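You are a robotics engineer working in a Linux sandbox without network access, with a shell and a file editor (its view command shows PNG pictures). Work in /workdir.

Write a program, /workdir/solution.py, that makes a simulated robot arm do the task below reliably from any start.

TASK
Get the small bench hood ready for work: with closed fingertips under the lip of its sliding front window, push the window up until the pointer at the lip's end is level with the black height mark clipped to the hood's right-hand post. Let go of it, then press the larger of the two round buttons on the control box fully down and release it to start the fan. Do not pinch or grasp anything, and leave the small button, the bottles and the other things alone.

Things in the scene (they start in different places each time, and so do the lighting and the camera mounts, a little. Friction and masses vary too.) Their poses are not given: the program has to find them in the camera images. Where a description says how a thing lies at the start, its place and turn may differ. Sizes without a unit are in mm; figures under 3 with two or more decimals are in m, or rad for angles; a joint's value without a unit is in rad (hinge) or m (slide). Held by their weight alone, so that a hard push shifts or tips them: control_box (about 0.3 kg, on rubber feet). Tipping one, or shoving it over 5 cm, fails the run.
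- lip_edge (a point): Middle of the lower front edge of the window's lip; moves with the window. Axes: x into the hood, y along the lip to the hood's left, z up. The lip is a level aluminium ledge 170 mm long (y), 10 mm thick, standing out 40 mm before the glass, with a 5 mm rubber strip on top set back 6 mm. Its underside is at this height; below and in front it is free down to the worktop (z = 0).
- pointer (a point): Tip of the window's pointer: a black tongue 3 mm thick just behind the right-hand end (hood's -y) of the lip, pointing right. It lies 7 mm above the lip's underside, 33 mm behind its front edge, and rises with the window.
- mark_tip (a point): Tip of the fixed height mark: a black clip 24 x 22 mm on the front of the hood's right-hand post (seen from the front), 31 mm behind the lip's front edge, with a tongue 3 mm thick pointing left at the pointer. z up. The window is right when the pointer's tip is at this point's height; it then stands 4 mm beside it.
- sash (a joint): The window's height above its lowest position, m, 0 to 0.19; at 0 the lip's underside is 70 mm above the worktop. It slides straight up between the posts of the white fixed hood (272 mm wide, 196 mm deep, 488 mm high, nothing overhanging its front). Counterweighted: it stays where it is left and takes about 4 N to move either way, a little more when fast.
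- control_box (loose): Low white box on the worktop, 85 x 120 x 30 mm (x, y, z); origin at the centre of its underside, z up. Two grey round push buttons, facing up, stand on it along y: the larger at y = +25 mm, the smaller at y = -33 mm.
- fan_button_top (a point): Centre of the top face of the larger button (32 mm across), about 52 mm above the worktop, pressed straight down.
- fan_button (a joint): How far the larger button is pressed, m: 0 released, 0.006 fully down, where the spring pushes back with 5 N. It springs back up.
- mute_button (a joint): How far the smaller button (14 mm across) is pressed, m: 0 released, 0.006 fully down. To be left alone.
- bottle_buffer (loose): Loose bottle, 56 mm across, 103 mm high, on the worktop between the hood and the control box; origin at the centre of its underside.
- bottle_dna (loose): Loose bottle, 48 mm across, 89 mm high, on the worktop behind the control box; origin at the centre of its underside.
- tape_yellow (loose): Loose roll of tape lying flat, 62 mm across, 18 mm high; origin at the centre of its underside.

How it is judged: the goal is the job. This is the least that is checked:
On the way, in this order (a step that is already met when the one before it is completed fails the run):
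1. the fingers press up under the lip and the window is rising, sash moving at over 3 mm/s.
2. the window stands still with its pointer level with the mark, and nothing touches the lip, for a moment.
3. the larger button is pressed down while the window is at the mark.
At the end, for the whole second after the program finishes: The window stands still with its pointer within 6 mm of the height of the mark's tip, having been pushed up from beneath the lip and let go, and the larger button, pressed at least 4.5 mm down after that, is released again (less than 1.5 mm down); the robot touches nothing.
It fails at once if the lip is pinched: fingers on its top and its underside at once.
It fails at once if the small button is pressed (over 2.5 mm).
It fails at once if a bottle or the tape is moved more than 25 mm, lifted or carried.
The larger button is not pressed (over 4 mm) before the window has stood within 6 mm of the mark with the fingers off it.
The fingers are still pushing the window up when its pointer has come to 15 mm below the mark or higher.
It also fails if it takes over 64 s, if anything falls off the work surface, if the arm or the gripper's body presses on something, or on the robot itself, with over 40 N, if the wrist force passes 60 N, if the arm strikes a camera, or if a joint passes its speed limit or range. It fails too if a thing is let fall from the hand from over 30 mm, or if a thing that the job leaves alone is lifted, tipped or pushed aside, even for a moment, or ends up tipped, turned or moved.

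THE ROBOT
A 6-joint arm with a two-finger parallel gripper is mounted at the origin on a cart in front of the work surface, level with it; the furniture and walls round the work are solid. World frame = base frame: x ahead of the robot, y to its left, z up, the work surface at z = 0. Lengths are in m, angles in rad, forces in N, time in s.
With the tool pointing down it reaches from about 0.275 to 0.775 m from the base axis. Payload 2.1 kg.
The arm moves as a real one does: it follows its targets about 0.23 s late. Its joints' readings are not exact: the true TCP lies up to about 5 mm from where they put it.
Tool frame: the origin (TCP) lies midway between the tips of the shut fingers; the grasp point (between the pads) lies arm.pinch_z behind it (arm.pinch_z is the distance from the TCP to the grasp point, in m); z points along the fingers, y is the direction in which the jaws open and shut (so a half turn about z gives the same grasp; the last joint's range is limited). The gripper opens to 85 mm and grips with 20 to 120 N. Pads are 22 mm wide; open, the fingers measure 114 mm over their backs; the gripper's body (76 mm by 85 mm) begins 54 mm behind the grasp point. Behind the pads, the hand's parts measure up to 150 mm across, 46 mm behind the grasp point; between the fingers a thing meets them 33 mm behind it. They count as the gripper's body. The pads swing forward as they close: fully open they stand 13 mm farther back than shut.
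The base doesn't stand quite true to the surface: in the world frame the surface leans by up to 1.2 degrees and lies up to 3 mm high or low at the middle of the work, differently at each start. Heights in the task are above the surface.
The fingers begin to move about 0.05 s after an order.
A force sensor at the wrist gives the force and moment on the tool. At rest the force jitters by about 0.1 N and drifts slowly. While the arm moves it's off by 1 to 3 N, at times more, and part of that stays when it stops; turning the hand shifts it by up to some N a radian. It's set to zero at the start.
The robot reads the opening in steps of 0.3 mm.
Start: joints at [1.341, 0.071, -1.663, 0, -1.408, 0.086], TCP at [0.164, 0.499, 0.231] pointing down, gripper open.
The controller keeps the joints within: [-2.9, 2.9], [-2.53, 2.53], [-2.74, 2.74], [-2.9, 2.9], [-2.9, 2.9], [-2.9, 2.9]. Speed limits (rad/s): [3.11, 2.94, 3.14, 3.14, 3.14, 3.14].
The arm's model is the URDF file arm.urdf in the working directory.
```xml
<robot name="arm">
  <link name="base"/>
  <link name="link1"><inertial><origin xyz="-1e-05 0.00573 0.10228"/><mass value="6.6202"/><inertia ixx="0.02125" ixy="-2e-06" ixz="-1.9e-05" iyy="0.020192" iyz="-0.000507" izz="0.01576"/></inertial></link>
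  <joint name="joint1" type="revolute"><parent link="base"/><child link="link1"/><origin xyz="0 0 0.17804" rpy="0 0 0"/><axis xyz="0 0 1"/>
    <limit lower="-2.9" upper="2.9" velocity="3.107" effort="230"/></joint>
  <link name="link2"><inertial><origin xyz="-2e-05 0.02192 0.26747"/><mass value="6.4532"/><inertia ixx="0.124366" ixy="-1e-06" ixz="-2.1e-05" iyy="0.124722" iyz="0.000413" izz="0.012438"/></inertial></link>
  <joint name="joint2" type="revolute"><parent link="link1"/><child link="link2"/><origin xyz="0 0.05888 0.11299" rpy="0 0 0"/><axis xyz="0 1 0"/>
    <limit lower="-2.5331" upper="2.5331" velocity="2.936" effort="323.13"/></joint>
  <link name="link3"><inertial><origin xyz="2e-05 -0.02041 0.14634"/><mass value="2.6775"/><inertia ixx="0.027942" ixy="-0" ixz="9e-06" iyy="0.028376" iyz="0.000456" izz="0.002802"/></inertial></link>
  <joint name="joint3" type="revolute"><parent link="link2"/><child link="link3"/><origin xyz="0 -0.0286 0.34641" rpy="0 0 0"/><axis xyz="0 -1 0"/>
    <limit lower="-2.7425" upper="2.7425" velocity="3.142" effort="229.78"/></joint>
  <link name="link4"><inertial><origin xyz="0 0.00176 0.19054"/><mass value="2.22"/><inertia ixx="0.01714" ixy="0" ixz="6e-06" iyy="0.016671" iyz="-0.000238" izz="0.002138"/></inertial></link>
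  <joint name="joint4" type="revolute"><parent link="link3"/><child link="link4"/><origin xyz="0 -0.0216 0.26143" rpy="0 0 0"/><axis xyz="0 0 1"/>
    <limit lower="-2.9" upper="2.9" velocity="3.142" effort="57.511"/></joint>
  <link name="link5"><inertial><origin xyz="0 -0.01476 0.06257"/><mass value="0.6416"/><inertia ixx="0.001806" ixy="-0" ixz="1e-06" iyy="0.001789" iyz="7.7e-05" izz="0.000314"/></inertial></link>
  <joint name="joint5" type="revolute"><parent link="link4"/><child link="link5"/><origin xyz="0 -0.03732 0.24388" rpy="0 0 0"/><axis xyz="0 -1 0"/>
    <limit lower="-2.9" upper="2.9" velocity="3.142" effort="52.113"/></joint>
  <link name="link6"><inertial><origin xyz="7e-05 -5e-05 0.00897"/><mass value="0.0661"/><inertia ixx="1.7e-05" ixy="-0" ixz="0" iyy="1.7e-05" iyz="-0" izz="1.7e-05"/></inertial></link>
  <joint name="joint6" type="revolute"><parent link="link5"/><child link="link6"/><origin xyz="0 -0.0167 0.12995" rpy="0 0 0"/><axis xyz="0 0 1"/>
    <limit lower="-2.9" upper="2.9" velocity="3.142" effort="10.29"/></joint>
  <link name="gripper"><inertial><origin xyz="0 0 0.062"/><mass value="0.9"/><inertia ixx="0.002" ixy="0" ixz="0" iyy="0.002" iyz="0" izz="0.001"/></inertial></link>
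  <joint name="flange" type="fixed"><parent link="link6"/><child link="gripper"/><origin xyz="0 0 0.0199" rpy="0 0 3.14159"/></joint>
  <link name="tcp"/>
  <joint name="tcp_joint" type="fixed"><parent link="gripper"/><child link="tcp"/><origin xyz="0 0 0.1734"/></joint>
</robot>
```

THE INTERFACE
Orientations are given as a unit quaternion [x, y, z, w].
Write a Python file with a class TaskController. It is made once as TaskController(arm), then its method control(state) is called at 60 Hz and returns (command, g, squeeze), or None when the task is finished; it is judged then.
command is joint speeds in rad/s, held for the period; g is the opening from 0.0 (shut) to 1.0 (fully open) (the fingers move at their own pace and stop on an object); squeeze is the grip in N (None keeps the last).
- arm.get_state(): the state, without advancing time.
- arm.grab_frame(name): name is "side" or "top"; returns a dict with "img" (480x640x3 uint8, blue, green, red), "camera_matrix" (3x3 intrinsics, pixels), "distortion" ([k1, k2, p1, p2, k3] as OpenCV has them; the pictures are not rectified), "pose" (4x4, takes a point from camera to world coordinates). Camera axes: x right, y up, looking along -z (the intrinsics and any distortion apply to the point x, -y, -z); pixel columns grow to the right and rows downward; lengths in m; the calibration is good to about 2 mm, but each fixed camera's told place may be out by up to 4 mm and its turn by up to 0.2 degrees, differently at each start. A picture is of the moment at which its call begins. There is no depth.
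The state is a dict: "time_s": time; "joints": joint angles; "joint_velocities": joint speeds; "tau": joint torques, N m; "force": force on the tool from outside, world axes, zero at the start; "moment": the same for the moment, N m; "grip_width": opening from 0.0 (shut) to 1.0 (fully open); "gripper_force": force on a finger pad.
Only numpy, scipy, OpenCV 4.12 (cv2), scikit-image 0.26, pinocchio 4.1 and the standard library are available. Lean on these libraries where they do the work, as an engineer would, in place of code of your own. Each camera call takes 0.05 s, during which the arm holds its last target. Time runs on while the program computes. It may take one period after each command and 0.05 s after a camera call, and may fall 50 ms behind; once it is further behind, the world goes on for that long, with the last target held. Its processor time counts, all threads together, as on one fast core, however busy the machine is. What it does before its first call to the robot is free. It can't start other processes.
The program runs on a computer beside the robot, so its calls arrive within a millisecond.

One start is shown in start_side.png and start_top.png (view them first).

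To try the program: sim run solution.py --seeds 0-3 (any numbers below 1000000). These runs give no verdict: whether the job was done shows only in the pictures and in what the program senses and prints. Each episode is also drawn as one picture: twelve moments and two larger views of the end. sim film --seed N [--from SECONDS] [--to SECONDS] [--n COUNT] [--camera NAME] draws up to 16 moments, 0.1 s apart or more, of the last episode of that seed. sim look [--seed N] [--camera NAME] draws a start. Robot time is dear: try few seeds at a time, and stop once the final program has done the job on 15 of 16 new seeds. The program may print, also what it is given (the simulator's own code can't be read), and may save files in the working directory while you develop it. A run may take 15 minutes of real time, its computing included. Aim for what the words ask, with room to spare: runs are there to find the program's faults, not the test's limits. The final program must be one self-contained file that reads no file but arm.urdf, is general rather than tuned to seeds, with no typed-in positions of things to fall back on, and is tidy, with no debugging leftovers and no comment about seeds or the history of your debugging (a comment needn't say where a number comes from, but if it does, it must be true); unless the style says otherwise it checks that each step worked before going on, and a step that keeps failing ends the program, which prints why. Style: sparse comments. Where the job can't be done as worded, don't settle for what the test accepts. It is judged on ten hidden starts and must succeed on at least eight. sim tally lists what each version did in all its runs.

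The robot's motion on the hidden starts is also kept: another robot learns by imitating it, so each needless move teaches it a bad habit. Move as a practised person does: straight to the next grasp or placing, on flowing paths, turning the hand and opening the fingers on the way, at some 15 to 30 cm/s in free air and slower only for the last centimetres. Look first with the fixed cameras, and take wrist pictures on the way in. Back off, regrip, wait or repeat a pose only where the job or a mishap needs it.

View /workdir/start_side.png

View /workdir/start_top.png

```bash
cd /workdir; ls -la; sim --help; sim run --help; sim look --help; sim film --help; cat arm.urdf | head -50; nproc
```

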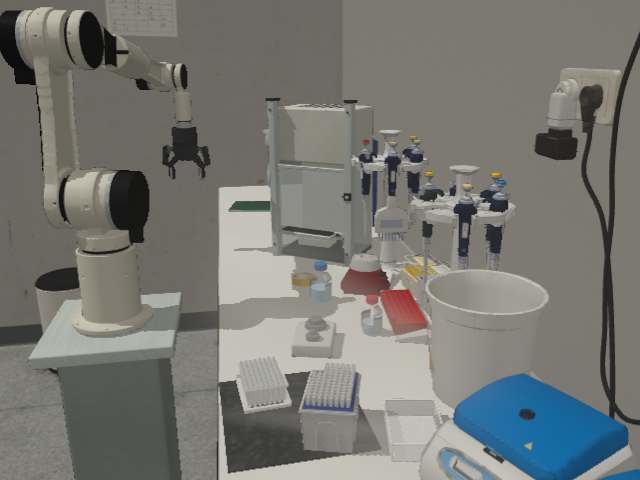

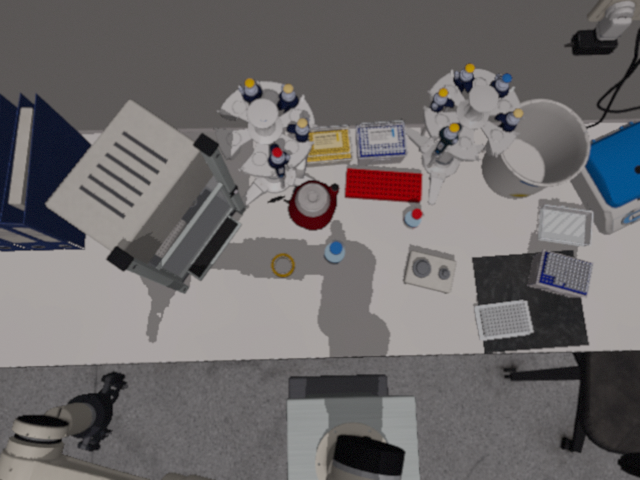

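```text
total 728
drwxr-xr-x  3 agent agent   4096 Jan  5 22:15 .
drwxr-xr-x 23 root  root    4096 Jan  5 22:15 ..
-rw-r--r--  1 agent agent   3038 Jan  1  1970 arm.urdf
drwxr-xr-x  2 agent agent   4096 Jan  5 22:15 pics
-rw-r--r--  1 agent agent 328307 Jan  1  1970 start_side.png
-rw-r--r--  1 agent agent 396652 Jan  1  1970 start_top.png
usage: sim [-h] {run,look,film,tally} ...

positional arguments:
  {run,look,film,tally}

options:
  -h, --help            show this help message and exit
usage: sim run [-h] [--seeds SEEDS] [--film] program

positional arguments:
  program

options:
  -h, --help     show this help message and exit
  --seeds SEEDS
  --film
usage: sim look [-h] [--seed SEED] [--camera CAMERA]

options:
  -h, --help       show this help message and exit
  --seed SEED
  --camera CAMERA
usage: sim film [-h] [--seed SEED] [--from START] [--to STOP] [--n N]
                [--camera CAMERA]

options:
  -h, --help       show this help message and exit
  --seed SEED
  --from START
  --to STOP
  --n N
  --camera CAMERA
<robot name="arm">
  <link name="base"/>
  <link name="link1"><inertial><origin xyz="-1e-05 0.00573 0.10228"/><mass value="6.6202"/><inertia ixx="0.02125" ixy="-2e-06" ixz="-1.9e-05" iyy="0.020192" iyz="-0.000507" izz="0.01576"/></inertial></link>
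  <joint name="joint1" type="revolute"><parent link="base"/><child link="link1"/><origin xyz="0 0 0.17804" rpy="0 0 0"/><axis xyz="0 0 1"/>
    <limit lower="-2.9" upper="2.9" velocity="3.107" effort="230"/></joint>
  <link name="link2"><inertial><origin xyz="-2e-05 0.02192 0.26747"/><mass value="6.4532"/><inertia ixx="0.124366" ixy="-1e-06" ixz="-2.1e-05" iyy="0.124722" iyz="0.000413" izz="0.012438"/></inertial></link>
  <joint name="joint2" type="revolute"><parent link="link1"/><child link="link2"/><origin xyz="0 0.05888 0.11299" rpy="0 0 0"/><axis xyz="0 1 0"/>
    <limit lower="-2.5331" upper="2.5331" velocity="2.936" effort="323.13"/></joint>
  <link name="link3"><inertial><origin xyz="2e-05 -0.02041 0.14634"/><mass value="2.6775"/><inertia ixx="0.027942" ixy="-0" ixz="9e-06" iyy="0.028376" iyz="0.000456" izz="0.002802"/></inertial></link>
  <joint name="joint3" type="revolute"><parent link="link2"/><child link="link3"/><origin xyz="0 -0.0286 0.34641" rpy="0 0 0"/><axis xyz="0 -1 0"/>
    <limit lower="-2.7425" upper="2.7425" velocity="3.142" effort="229.78"/></joint>
  <link name="link4"><inertial><origin xyz="0 0.00176 0.19054"/><mass value="2.22"/><inertia ixx="0.01714" ixy="0" ixz="6e-06" iyy="0.016671" iyz="-0.000238" izz="0.002138"/></inertial></link>
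  <joint name="joint4" type="revolute"><parent link="link3"/><child link="link4"/><origin xyz="0 -0.0216 0.26143" rpy="0 0 0"/><axis xyz="0 0 1"/>
    <limit lower="-2.9" upper="2.9" velocity="3.142" effort="57.511"/></joint>
  <link name="link5"><inertial><origin xyz="0 -0.01476 0.06257"/><mass value="0.6416"/><inertia ixx="0.001806" ixy="-0" ixz="1e-06" iyy="0.001789" iyz="7.7e-05" izz="0.000314"/></inertial></link>
  <joint name="joint5" type="revolute"><parent link="link4"/><child link="link5"/><origin xyz="0 -0.03732 0.24388" rpy="0 0 0"/><axis xyz="0 -1 0"/>
    <limit lower="-2.9" upper="2.9" velocity="3.142" effort="52.113"/></joint>
  <link name="link6"><inertial><origin xyz="7e-05 -5e-05 0.00897"/><mass value="0.0661"/><inertia ixx="1.7e-05" ixy="-0" ixz="0" iyy="1.7e-05" iyz="-0" izz="1.7e-05"/></inertial></link>
  <joint name="joint6" type="revolute"><parent link="link5"/><child link="link6"/><origin xyz="0 -0.0167 0.12995" rpy="0 0 0"/><axis xyz="0 0 1"/>
    <limit lower="-2.9" upper="2.9" velocity="3.142" effort="10.29"/></joint>
  <link name="gripper"><inertial><origin xyz="0 0 0.062"/><mass value="0.9"/><inertia ixx="0.002" ixy="0" ixz="0" iyy="0.002" iyz="0" izz="0.001"/></inertial></link>
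  <joint name="flange" type="fixed"><parent link="link6"/><child link="gripper"/><origin xyz="0 0 0.0199" rpy="0 0 3.14159"/></joint>
  <link name="tcp"/>
  <joint name="tcp_joint" type="fixed"><parent link="gripper"/><child link="tcp"/><origin xyz="0 0 0.1734"/></joint>
</robot>4
```

```bash
cd /workdir; mkdir -p dev data; cat > dev/cap.py <<'E'
import numpy as np, pickle, time, os
class TaskController:
    def __init__(s, arm):
        s.arm=arm
    def control(s, st):
        d={n:[s.arm.grab_frame(n) for i in range(3)] for n in ("side","top")}
        d['state']=st
        k="%.5f"%d['side'][0]['pose'][0,3]
        pickle.dump(d,open('/workdir/data/cap_%s.pkl'%k,'wb'))
        print("KEY",k, s.arm.pinch_z, [a for a in dir(s.arm) if a[0]!='_'])
        for n in ("side","top"):
            f=d[n][0]; print(n,f['camera_matrix'].round(2).tolist(),f['distortion'],f['pose'].round(4).tolist())
        print(st)
        return None
E
time sim run dev/cap.py --seeds 0-3; sim look --seed 5; ls pics data; sim tally
```

```text
seed 0: ran (1.6 s)
  peaks (forces smoothed over 0.04 s; joint_speed as a share of its limit): {'wrist_N': 0.02, 'joint_speed': 0.0}
  printed:
    KEY 0.25677 0.0187 ['IKError', 'get_state', 'grab_frame', 'pinch_z']
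    side [[592.29, 0.0, 328.97], [0.0, 592.29, 235.43], [0.0, 0.0, 1.0]] [-0.00447803  0.          0.          0.          0.        ] [[0.9822, 0.0741, -0.1727, 0.2568], [-0.1864, 0.2697, -0.9447, -1.3816], [-0.0234, 0.9601, 0.2787, 0.5932], [0.0, 0.0, 0.0, 1.0]]
    top [[569.96, 0.0, 315.87], [0.0, 569.96, 236.41], [0.0, 0.0, 1.0]] [0.02865936 0.         0.         0.         0.        ] [[0.004, 0.9837, -0.1797, 0.3025], [-1.0, 0.0024, -0.0092, 0.0852], [-0.0086, 0.1797, 0.9837, 1.4535], [0.0, 0.0, 0.0, 1.0]]
    {'time_s': 0.0, 'joints': array([ 1.34049381e+00,  7.06258252e-02, -1.66332216e+00,  7.30707051e-05,
           -1.40770249e+00,  8.64831071e-02]), 'joint_velocities': array([ 0.00170733, -0.00127177, -0.00416356, -0.0018    , -0.00211701,
           -0.00050786]), 'tau': array([-1.86787965e-02, -2.83369430e+01,  2.38683582e+01, -7.97285326e-01,
           -4.99028734e-02,  1.67826675e-03]), 'force': array([0., 0., 0.]), 'moment': array([-4.22393036e-05, -5.94320496e-04,  3.59510649e-04]), 'gripper_force': 0.0, 'grip_width': 1.0002810304449647}
seed 1: ran (1.6 s)
  peaks (forces smoothed over 0.04 s; joint_speed as a share of its limit): {'wrist_N': 0.02, 'joint_speed': 0.0}
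  printed:
    KEY 0.28457 0.0187 ['IKError', 'get_state', 'grab_frame', 'pinch_z']
    side [[592.29, 0.0, 328.97], [0.0, 592.29, 235.43], [0.0, 0.0, 1.0]] [-0.00447803  0.          0.          0.          0.        ] [[0.9844, 0.0803, -0.1566, 0.2846], [-0.174, 0.3109, -0.9344, -1.369], [-0.0264, 0.947, 0.32, 0.6352], [0.0, 0.0, 0.0, 1.0]]
    top [[569.96, 0.0, 315.87], [0.0, 569.96, 236.41], [0.0, 0.0, 1.0]] [0.02865936 0.         0.         0.         0.        ] [[-0.0191, 0.9901, -0.1392, 0.3283], [-0.9998, -0.018, 0.0091, 0.0915], [0.0065, 0.1394, 0.9902, 1.4511], [0.0, 0.0, 0.0, 1.0]]
    {'time_s': 0.0, 'joints': array([ 1.34050971e+00,  7.06320374e-02, -1.66374502e+00,  6.86448795e-05,
           -1.40770512e+00,  8.65040291e-02]), 'joint_velocities': array([-0.00069569,  0.00063489, -0.00355922, -0.00011938,  0.00461118,
            0.00305606]), 'tau': array([-4.16057368e-01, -2.78103761e+01,  2.13588601e+01, -8.28200451e-01,
           -8.27644532e-03,  3.89052653e-03]), 'force': array([0., 0., 0.]), 'moment': array([0.00688851, 0.00459208, 0.00259567]), 'gripper_force': 0.0, 'grip_width': 1.0002810304449647}
seed 2: ran (1.6 s)
  peaks (forces smoothed over 0.04 s; joint_speed as a share of its limit): {'wrist_N': 0.02, 'joint_speed': 0.0}
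  printed:
    KEY 0.27646 0.0187 ['IKError', 'get_state', 'grab_frame', 'pinch_z']
    side [[592.29, 0.0, 328.97], [0.0, 592.29, 235.43], [0.0, 0.0, 1.0]] [-0.00447803  0.          0.          0.          0.        ] [[0.984, 0.0646, -0.1661, 0.2765], [-0.1774, 0.2673, -0.9471, -1.3845], [-0.0168, 0.9614, 0.2745, 0.6026], [0.0, 0.0, 0.0, 1.0]]
    top [[569.96, 0.0, 315.87], [0.0, 569.96, 236.41], [0.0, 0.0, 1.0]] [0.02865936 0.         0.         0.         0.        ] [[-0.0287, 0.9836, -0.1779, 0.2836], [-0.9994, -0.032, -0.0159, 0.0629], [-0.0213, 0.1774, 0.9839, 1.4728], [0.0, 0.0, 0.0, 1.0]]
    {'time_s': 0.0, 'joints': array([ 1.34051045e+00,  7.09602279e-02, -1.66332965e+00,  7.14486519e-05,
           -1.40770786e+00,  8.65103488e-02]), 'joint_velocities': array([-0.00124473, -0.00163176,  0.00293321,  0.00171319,  0.00326479,
           -0.00290572]), 'tau': array([ 7.64447086e-02, -2.47520214e+01,  2.38461867e+01, -7.89645858e-01,
           -5.74709839e-02, -3.08428235e-03]), 'force': array([0., 0., 0.]), 'moment': array([-0.00010575,  0.00100075,  0.00075466]), 'gripper_force': 0.0, 'grip_width': 1.0002810304449647}
seed 3: ran (1.6 s)
  peaks (forces smoothed over 0.04 s; joint_speed as a share of its limit): {'wrist_N': 0.06, 'joint_speed': 0.0}
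  printed:
    KEY 0.24408 0.0187 ['IKError', 'get_state', 'grab_frame', 'pinch_z']
    side [[592.29, 0.0, 328.97], [0.0, 592.29, 235.43], [0.0, 0.0, 1.0]] [-0.00447803  0.          0.          0.          0.        ] [[0.983, 0.0098, -0.1832, 0.2441], [-0.1777, 0.2982, -0.9378, -1.3829], [0.0455, 0.9544, 0.2949, 0.6044], [0.0, 0.0, 0.0, 1.0]]
    top [[569.96, 0.0, 315.87], [0.0, 569.96, 236.41], [0.0, 0.0, 1.0]] [0.02865936 0.         0.         0.         0.        ] [[-0.0123, 0.9832, -0.1823, 0.2752], [-0.9999, -0.0142, -0.0094, 0.0744], [-0.0119, 0.1822, 0.9832, 1.4626], [0.0, 0.0, 0.0, 1.0]]
    {'time_s': 0.0, 'joints': array([ 1.34049463e+00,  7.09569917e-02, -1.66333807e+00,  6.71024022e-05,
           -1.40768975e+00,  8.64996766e-02]), 'joint_velocities': array([-0.00188786,  0.00193431,  0.00128447,  0.00207497, -0.00202505,
           -0.00187336]), 'tau': array([ 4.81371319e-01, -2.46169915e+01,  2.38685248e+01, -7.45987632e-01,
           -4.54057687e-02, -5.91909108e-04]), 'force': array([0., 0., 0.]), 'moment': array([-0.00542294,  0.00084938,  0.00413405]), 'gripper_force': 0.0, 'grip_width': 1.0002810304449647}
4 run
picture: /workdir/pics/look_1.png
data:
cap_0.24408.pkl
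cap_0.25677.pkl
cap_0.27646.pkl
cap_0.28457.pkl

pics:
look_1.png
version 1, dev/cap.py: 4 runs, on seeds 0-3; peak wrist force 0 N, highest fall 0 mm, largest shift of a thing to be left alone 0 mm
The program as it stands hasn't run.

real	0m8.741s
user	0m0.017s
sys	0m0.004s
```

```bash
cd /workdir; python3 -c "
import cv2,pickle,glob,numpy as np
print(cv2.imread('pics/look_1.png').shape)
ks=['0.25677','0.28457','0.27646','0.24408']
import os
for i,k in enumerate(ks): os.rename(f'data/cap_{k}.pkl',f'data/s{i}.pkl')
D=[pickle.load(open(f'data/s{i}.pkl','rb')) for i in range(4)]
print(np.std(D[0]['side'][0]['img'].astype(float)-D[0]['side'][1]['img']))
cv2.imwrite('pics/a.png',np.vstack([np.hstack([d['side'][0]['img'],d['top'][0]['img']]) for d in D[1:]]))
cv2.imwrite('pics/b.png',np.hstack([cv2.resize(d['side'][0]['img'][60:290,240:400],None,fx=5,fy=5,interpolation=cv2.INTER_CUBIC) for d in D[:2]]))
cv2.imwrite('pics/c.png',np.hstack([cv2.resize(d['top'][0]['img'][110:330,90:290],None,fx=4,fy=4,interpolation=cv2.INTER_CUBIC) for d in D[:2]]))
"
```

View /workdir/pics/a.png

View /workdir/pics/b.png

View /workdir/pics/c.png

View /workdir/pics/look_1.png

```text
(480, 640, 3)
0.8210396835393684
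```

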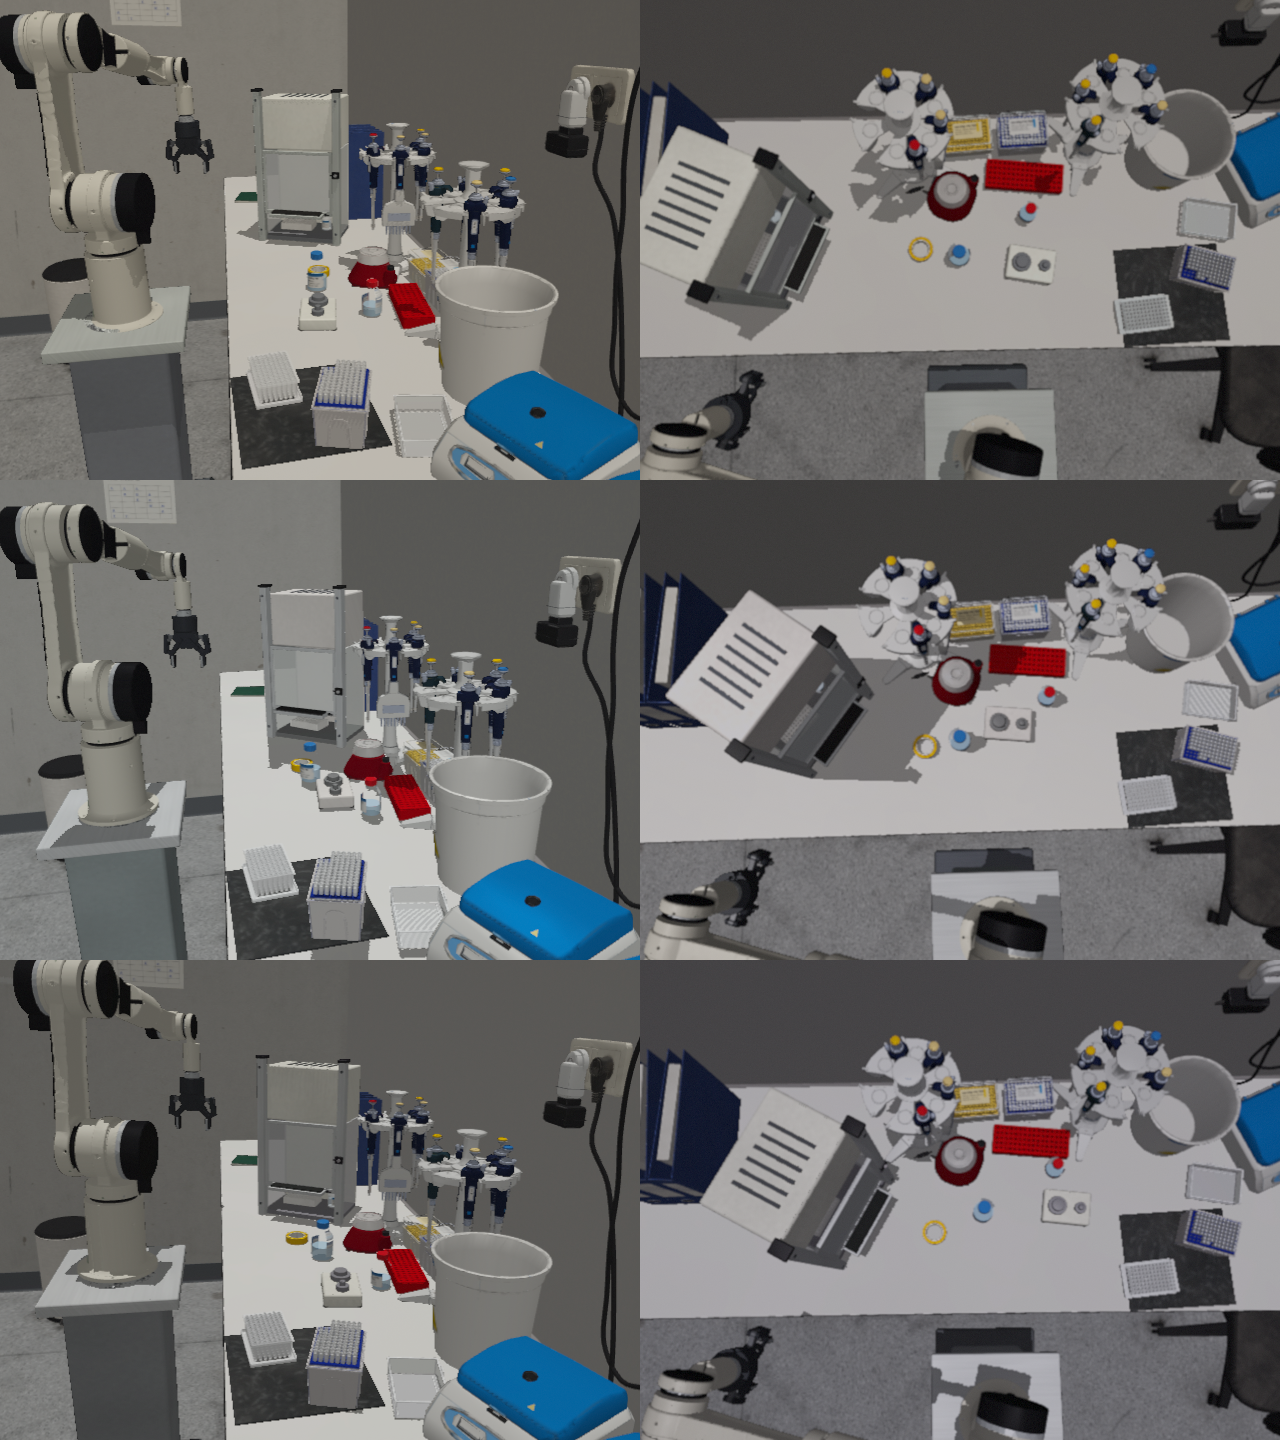

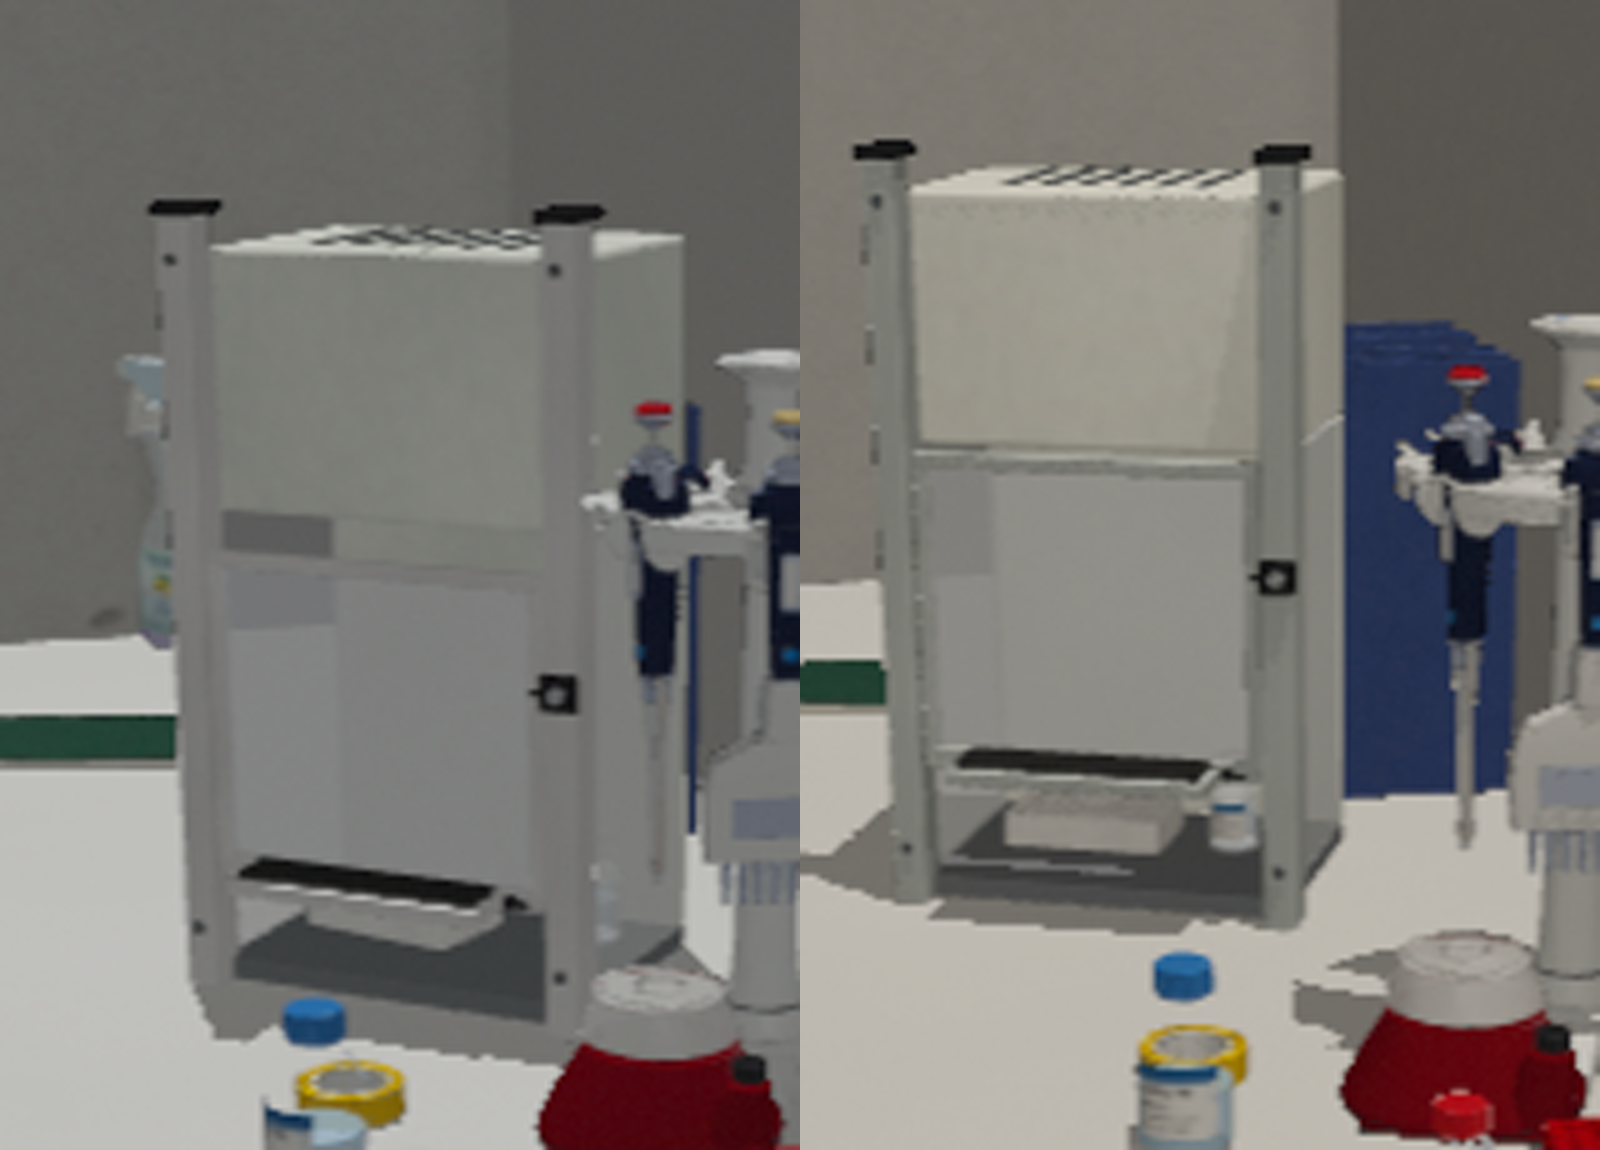

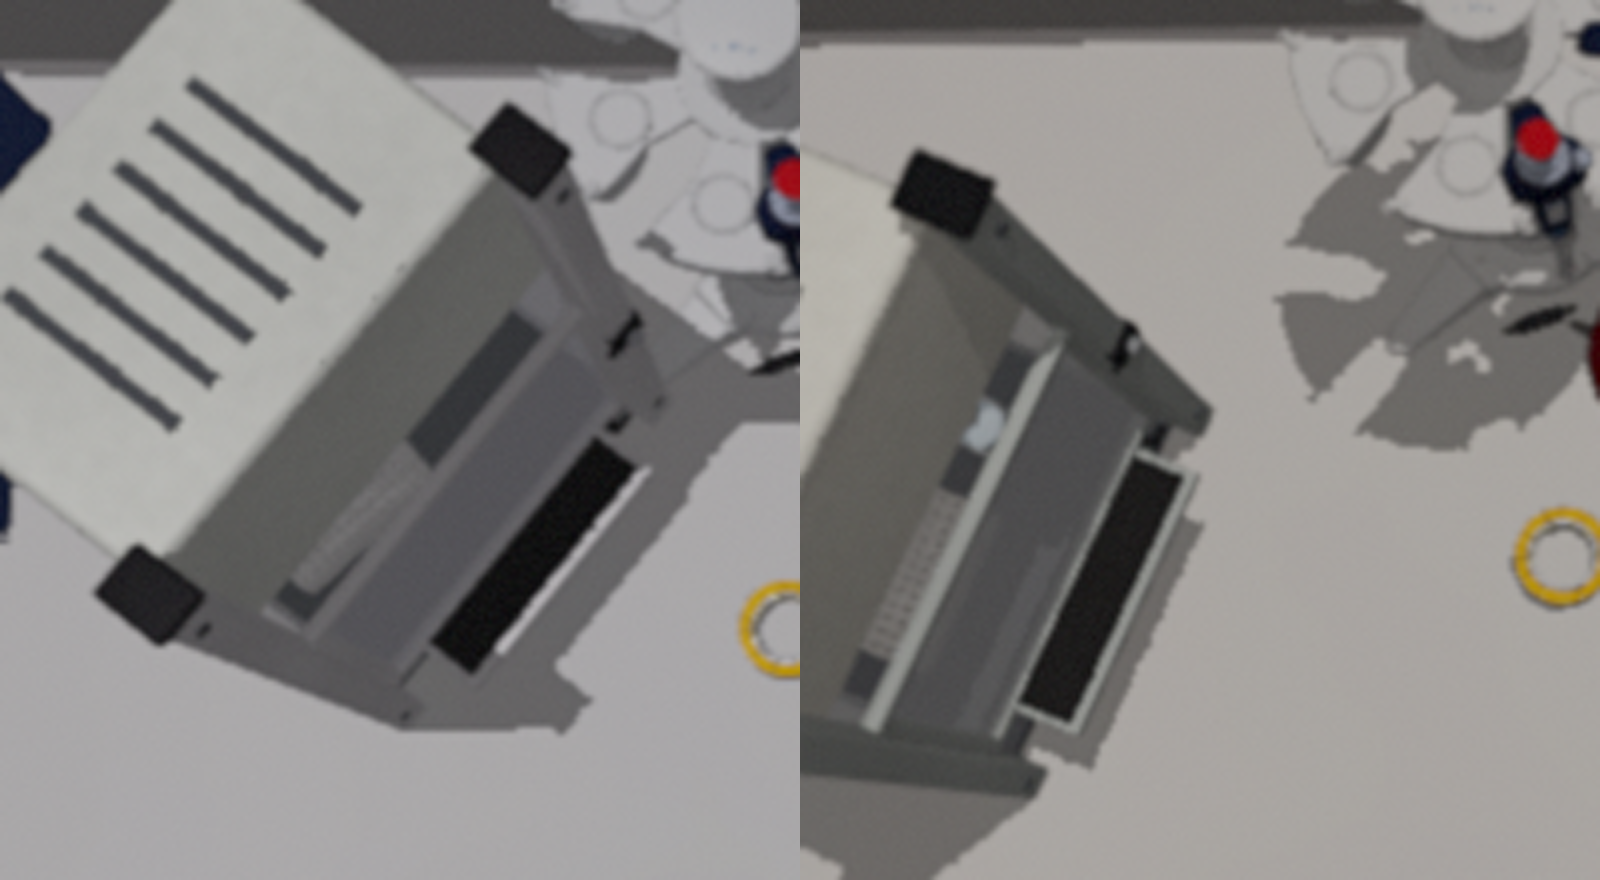

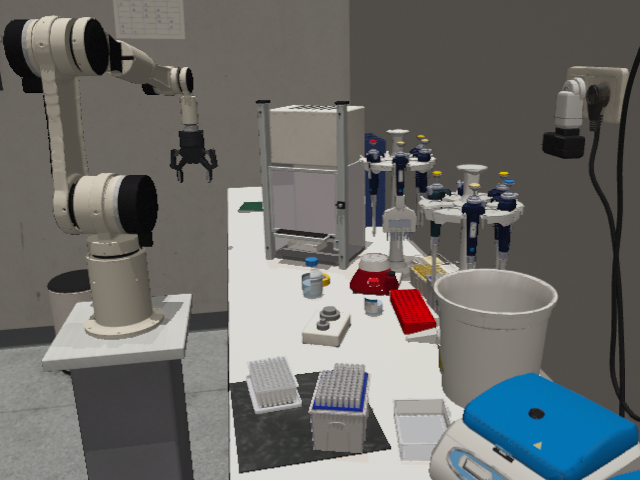

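```bash
cd /workdir; cat > dev/cap.py <<'E'
import pickle
class TaskController:
    def __init__(s, arm):
        s.arm=arm
    def control(s, st):
        d={n:[s.arm.grab_frame(n)] for n in ("side","top")}
        d['state']=st
        k="%.5f"%d['side'][0]['pose'][0,3]
        pickle.dump(d,open('/workdir/data/cap_%s.pkl'%k,'wb'))
        print("KEY",k)
        return None
E
sim run dev/cap.py --seeds 4-15 | awk '/^seed/{s=$2; sub(":","",s)} /KEY/{system("mv data/cap_"$2".pkl data/s"s".pkl")}'; ls data
python3 -c "
import cv2,pickle,numpy as np
D=[pickle.load(open(f'data/s{i}.pkl','rb')) for i in range(16)]
g=lambda L,n:np.vstack([np.hstack(L[i:i+n]) for i in range(0,len(L),n)])
cv2.imwrite('pics/a.png',g([d['top'][0]['img'][90:370,0:490] for d in D],4))
cv2.imwrite('pics/b.png',g([cv2.resize(d['side'][0]['img'][70:370,230:410],None,fx=1.5,fy=1.5,interpolation=cv2.INTER_CUBIC) for d in D],8))
"
```

View /workdir/pics/a.png

View /workdir/pics/b.png

```text
s0.pkl
s1.pkl
s10.pkl
s11.pkl
s12.pkl
s13.pkl
s14.pkl
s15.pkl
s2.pkl
s3.pkl
s4.pkl
s5.pkl
s6.pkl
s7.pkl
s8.pkl
s9.pkl
```

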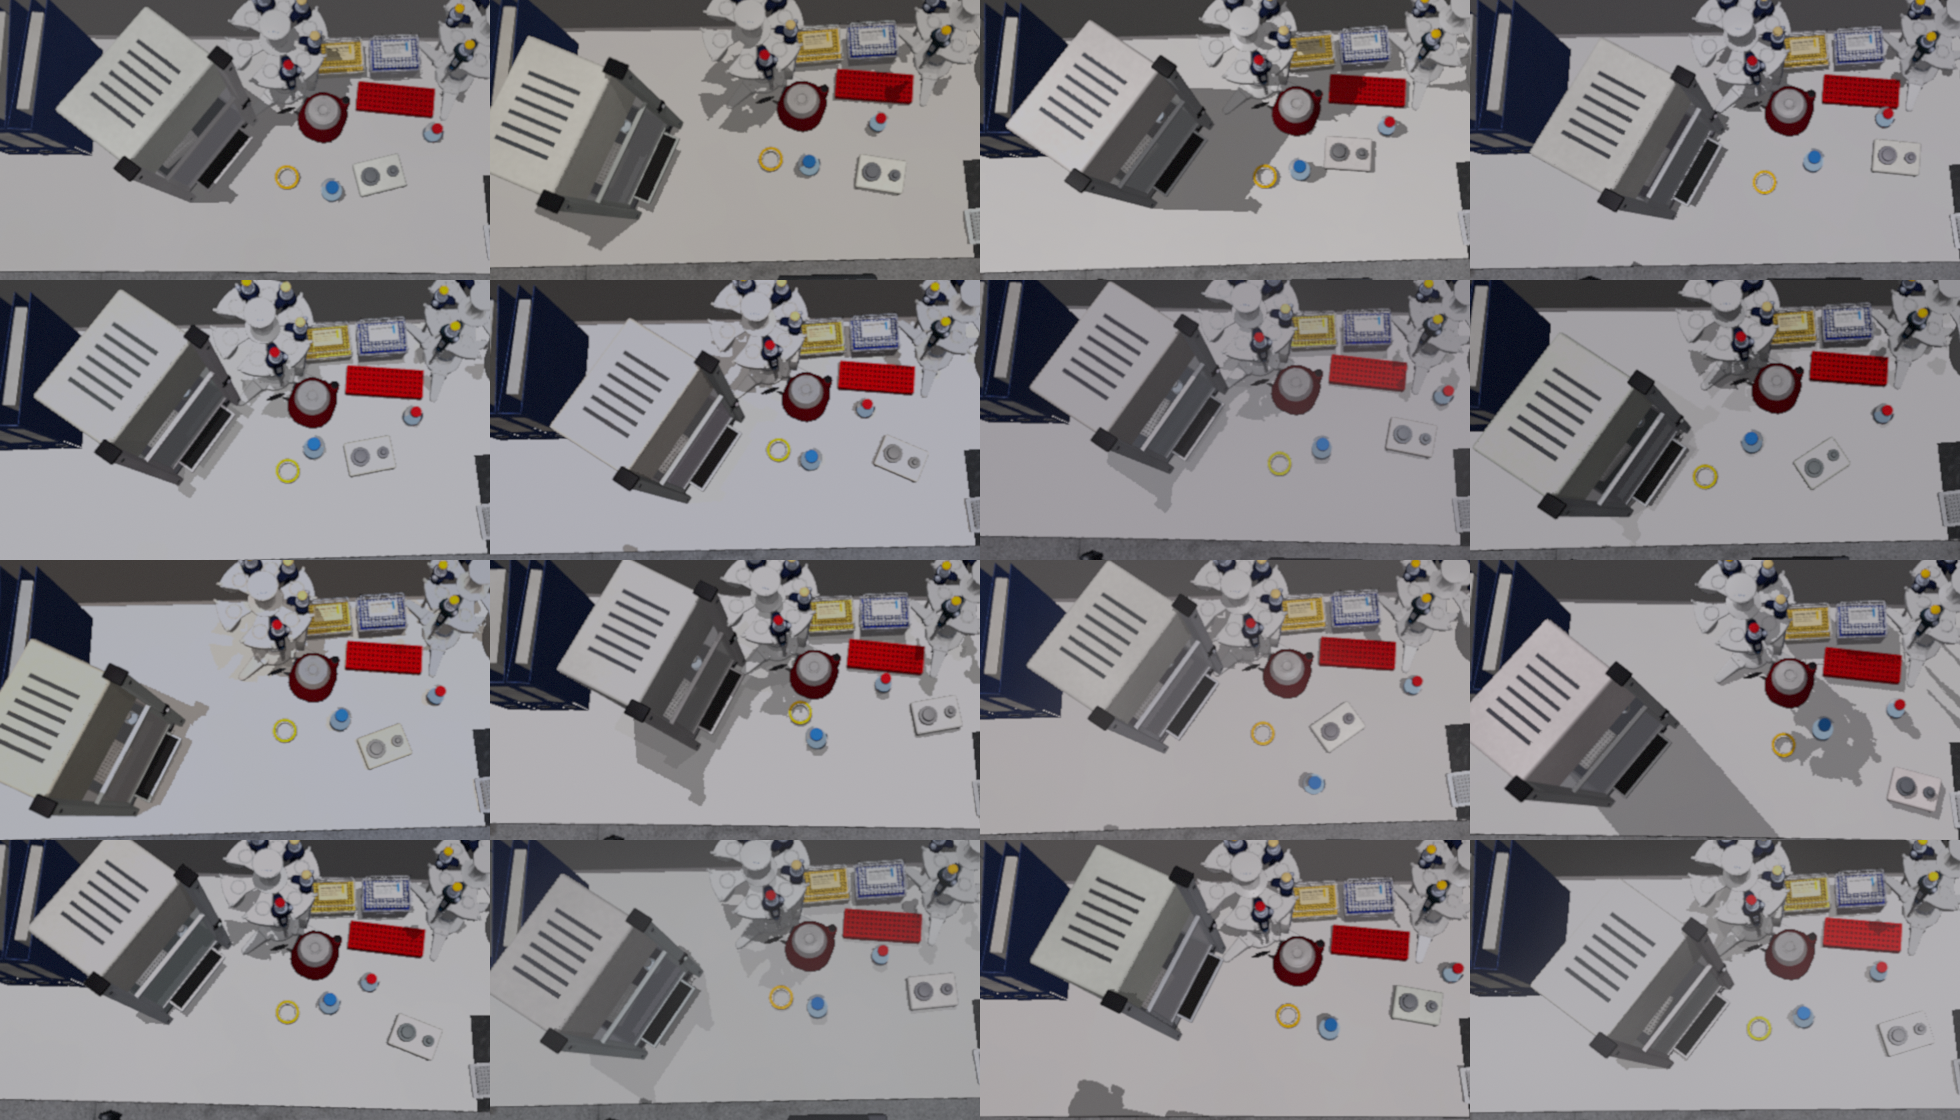

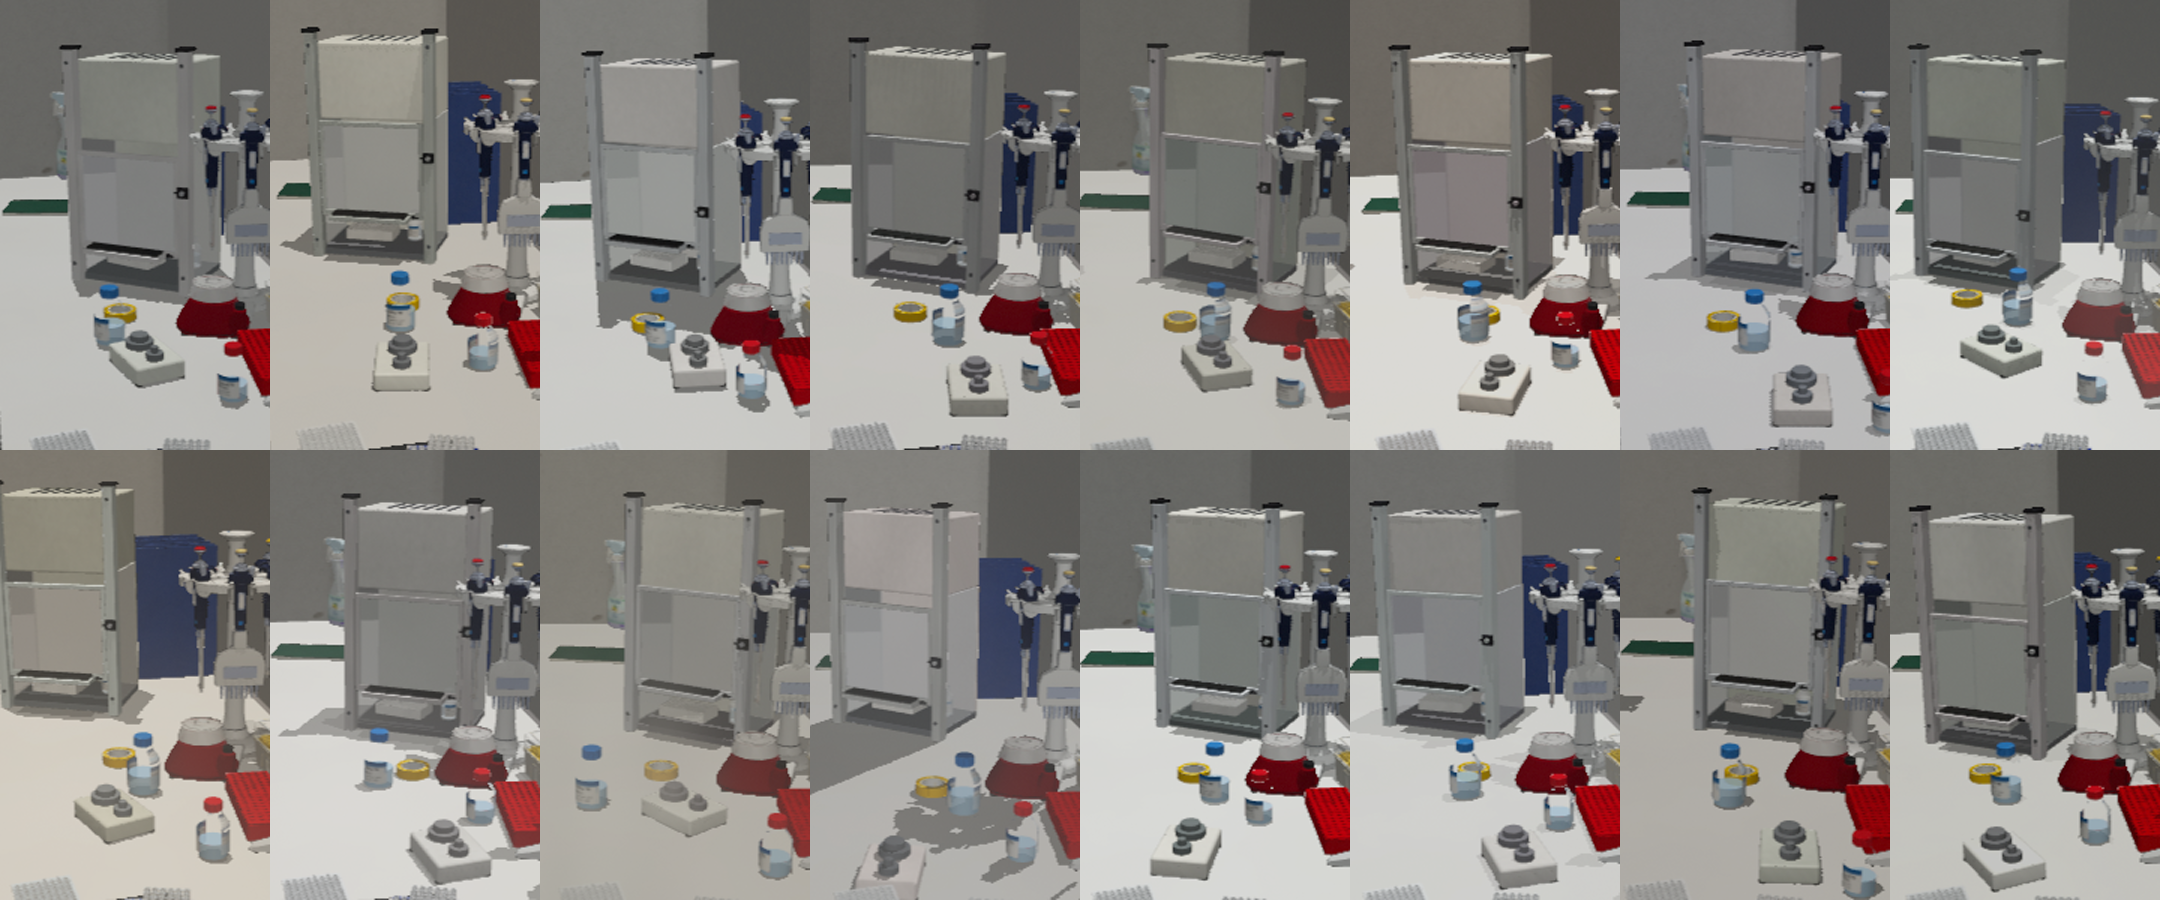

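```bash
cd /workdir; python3 -c "
import cv2,pickle,numpy as np
D=[pickle.load(open(f'data/s{i}.pkl','rb')) for i in range(16)]
g=lambda L,n:np.vstack([np.hstack(L[i:i+n]) for i in range(0,len(L),n)])
def c(i,n,x,y,h=20): return cv2.convertScaleAbs(cv2.resize(D[i][n][0]['img'][y-h:y+h,x-h:x+h],(320,320),interpolation=cv2.INTER_NEAREST),alpha=1.3)
L=[c(9,'side',361,191),c(14,'side',363,193),c(10,'side',365,199),c(1,'side',335,176),
c(9,'top',248,173),c(14,'top',236,178),c(10,'top',230,184),c(1,'top',171,196),
c(10,'top',357,257,32),c(11,'top',444,320,32),c(2,'top',368,244,32),c(1,'side',322,214)]
cv2.imwrite('pics/a.png',g(L,4))
"
```

View /workdir/pics/a.png

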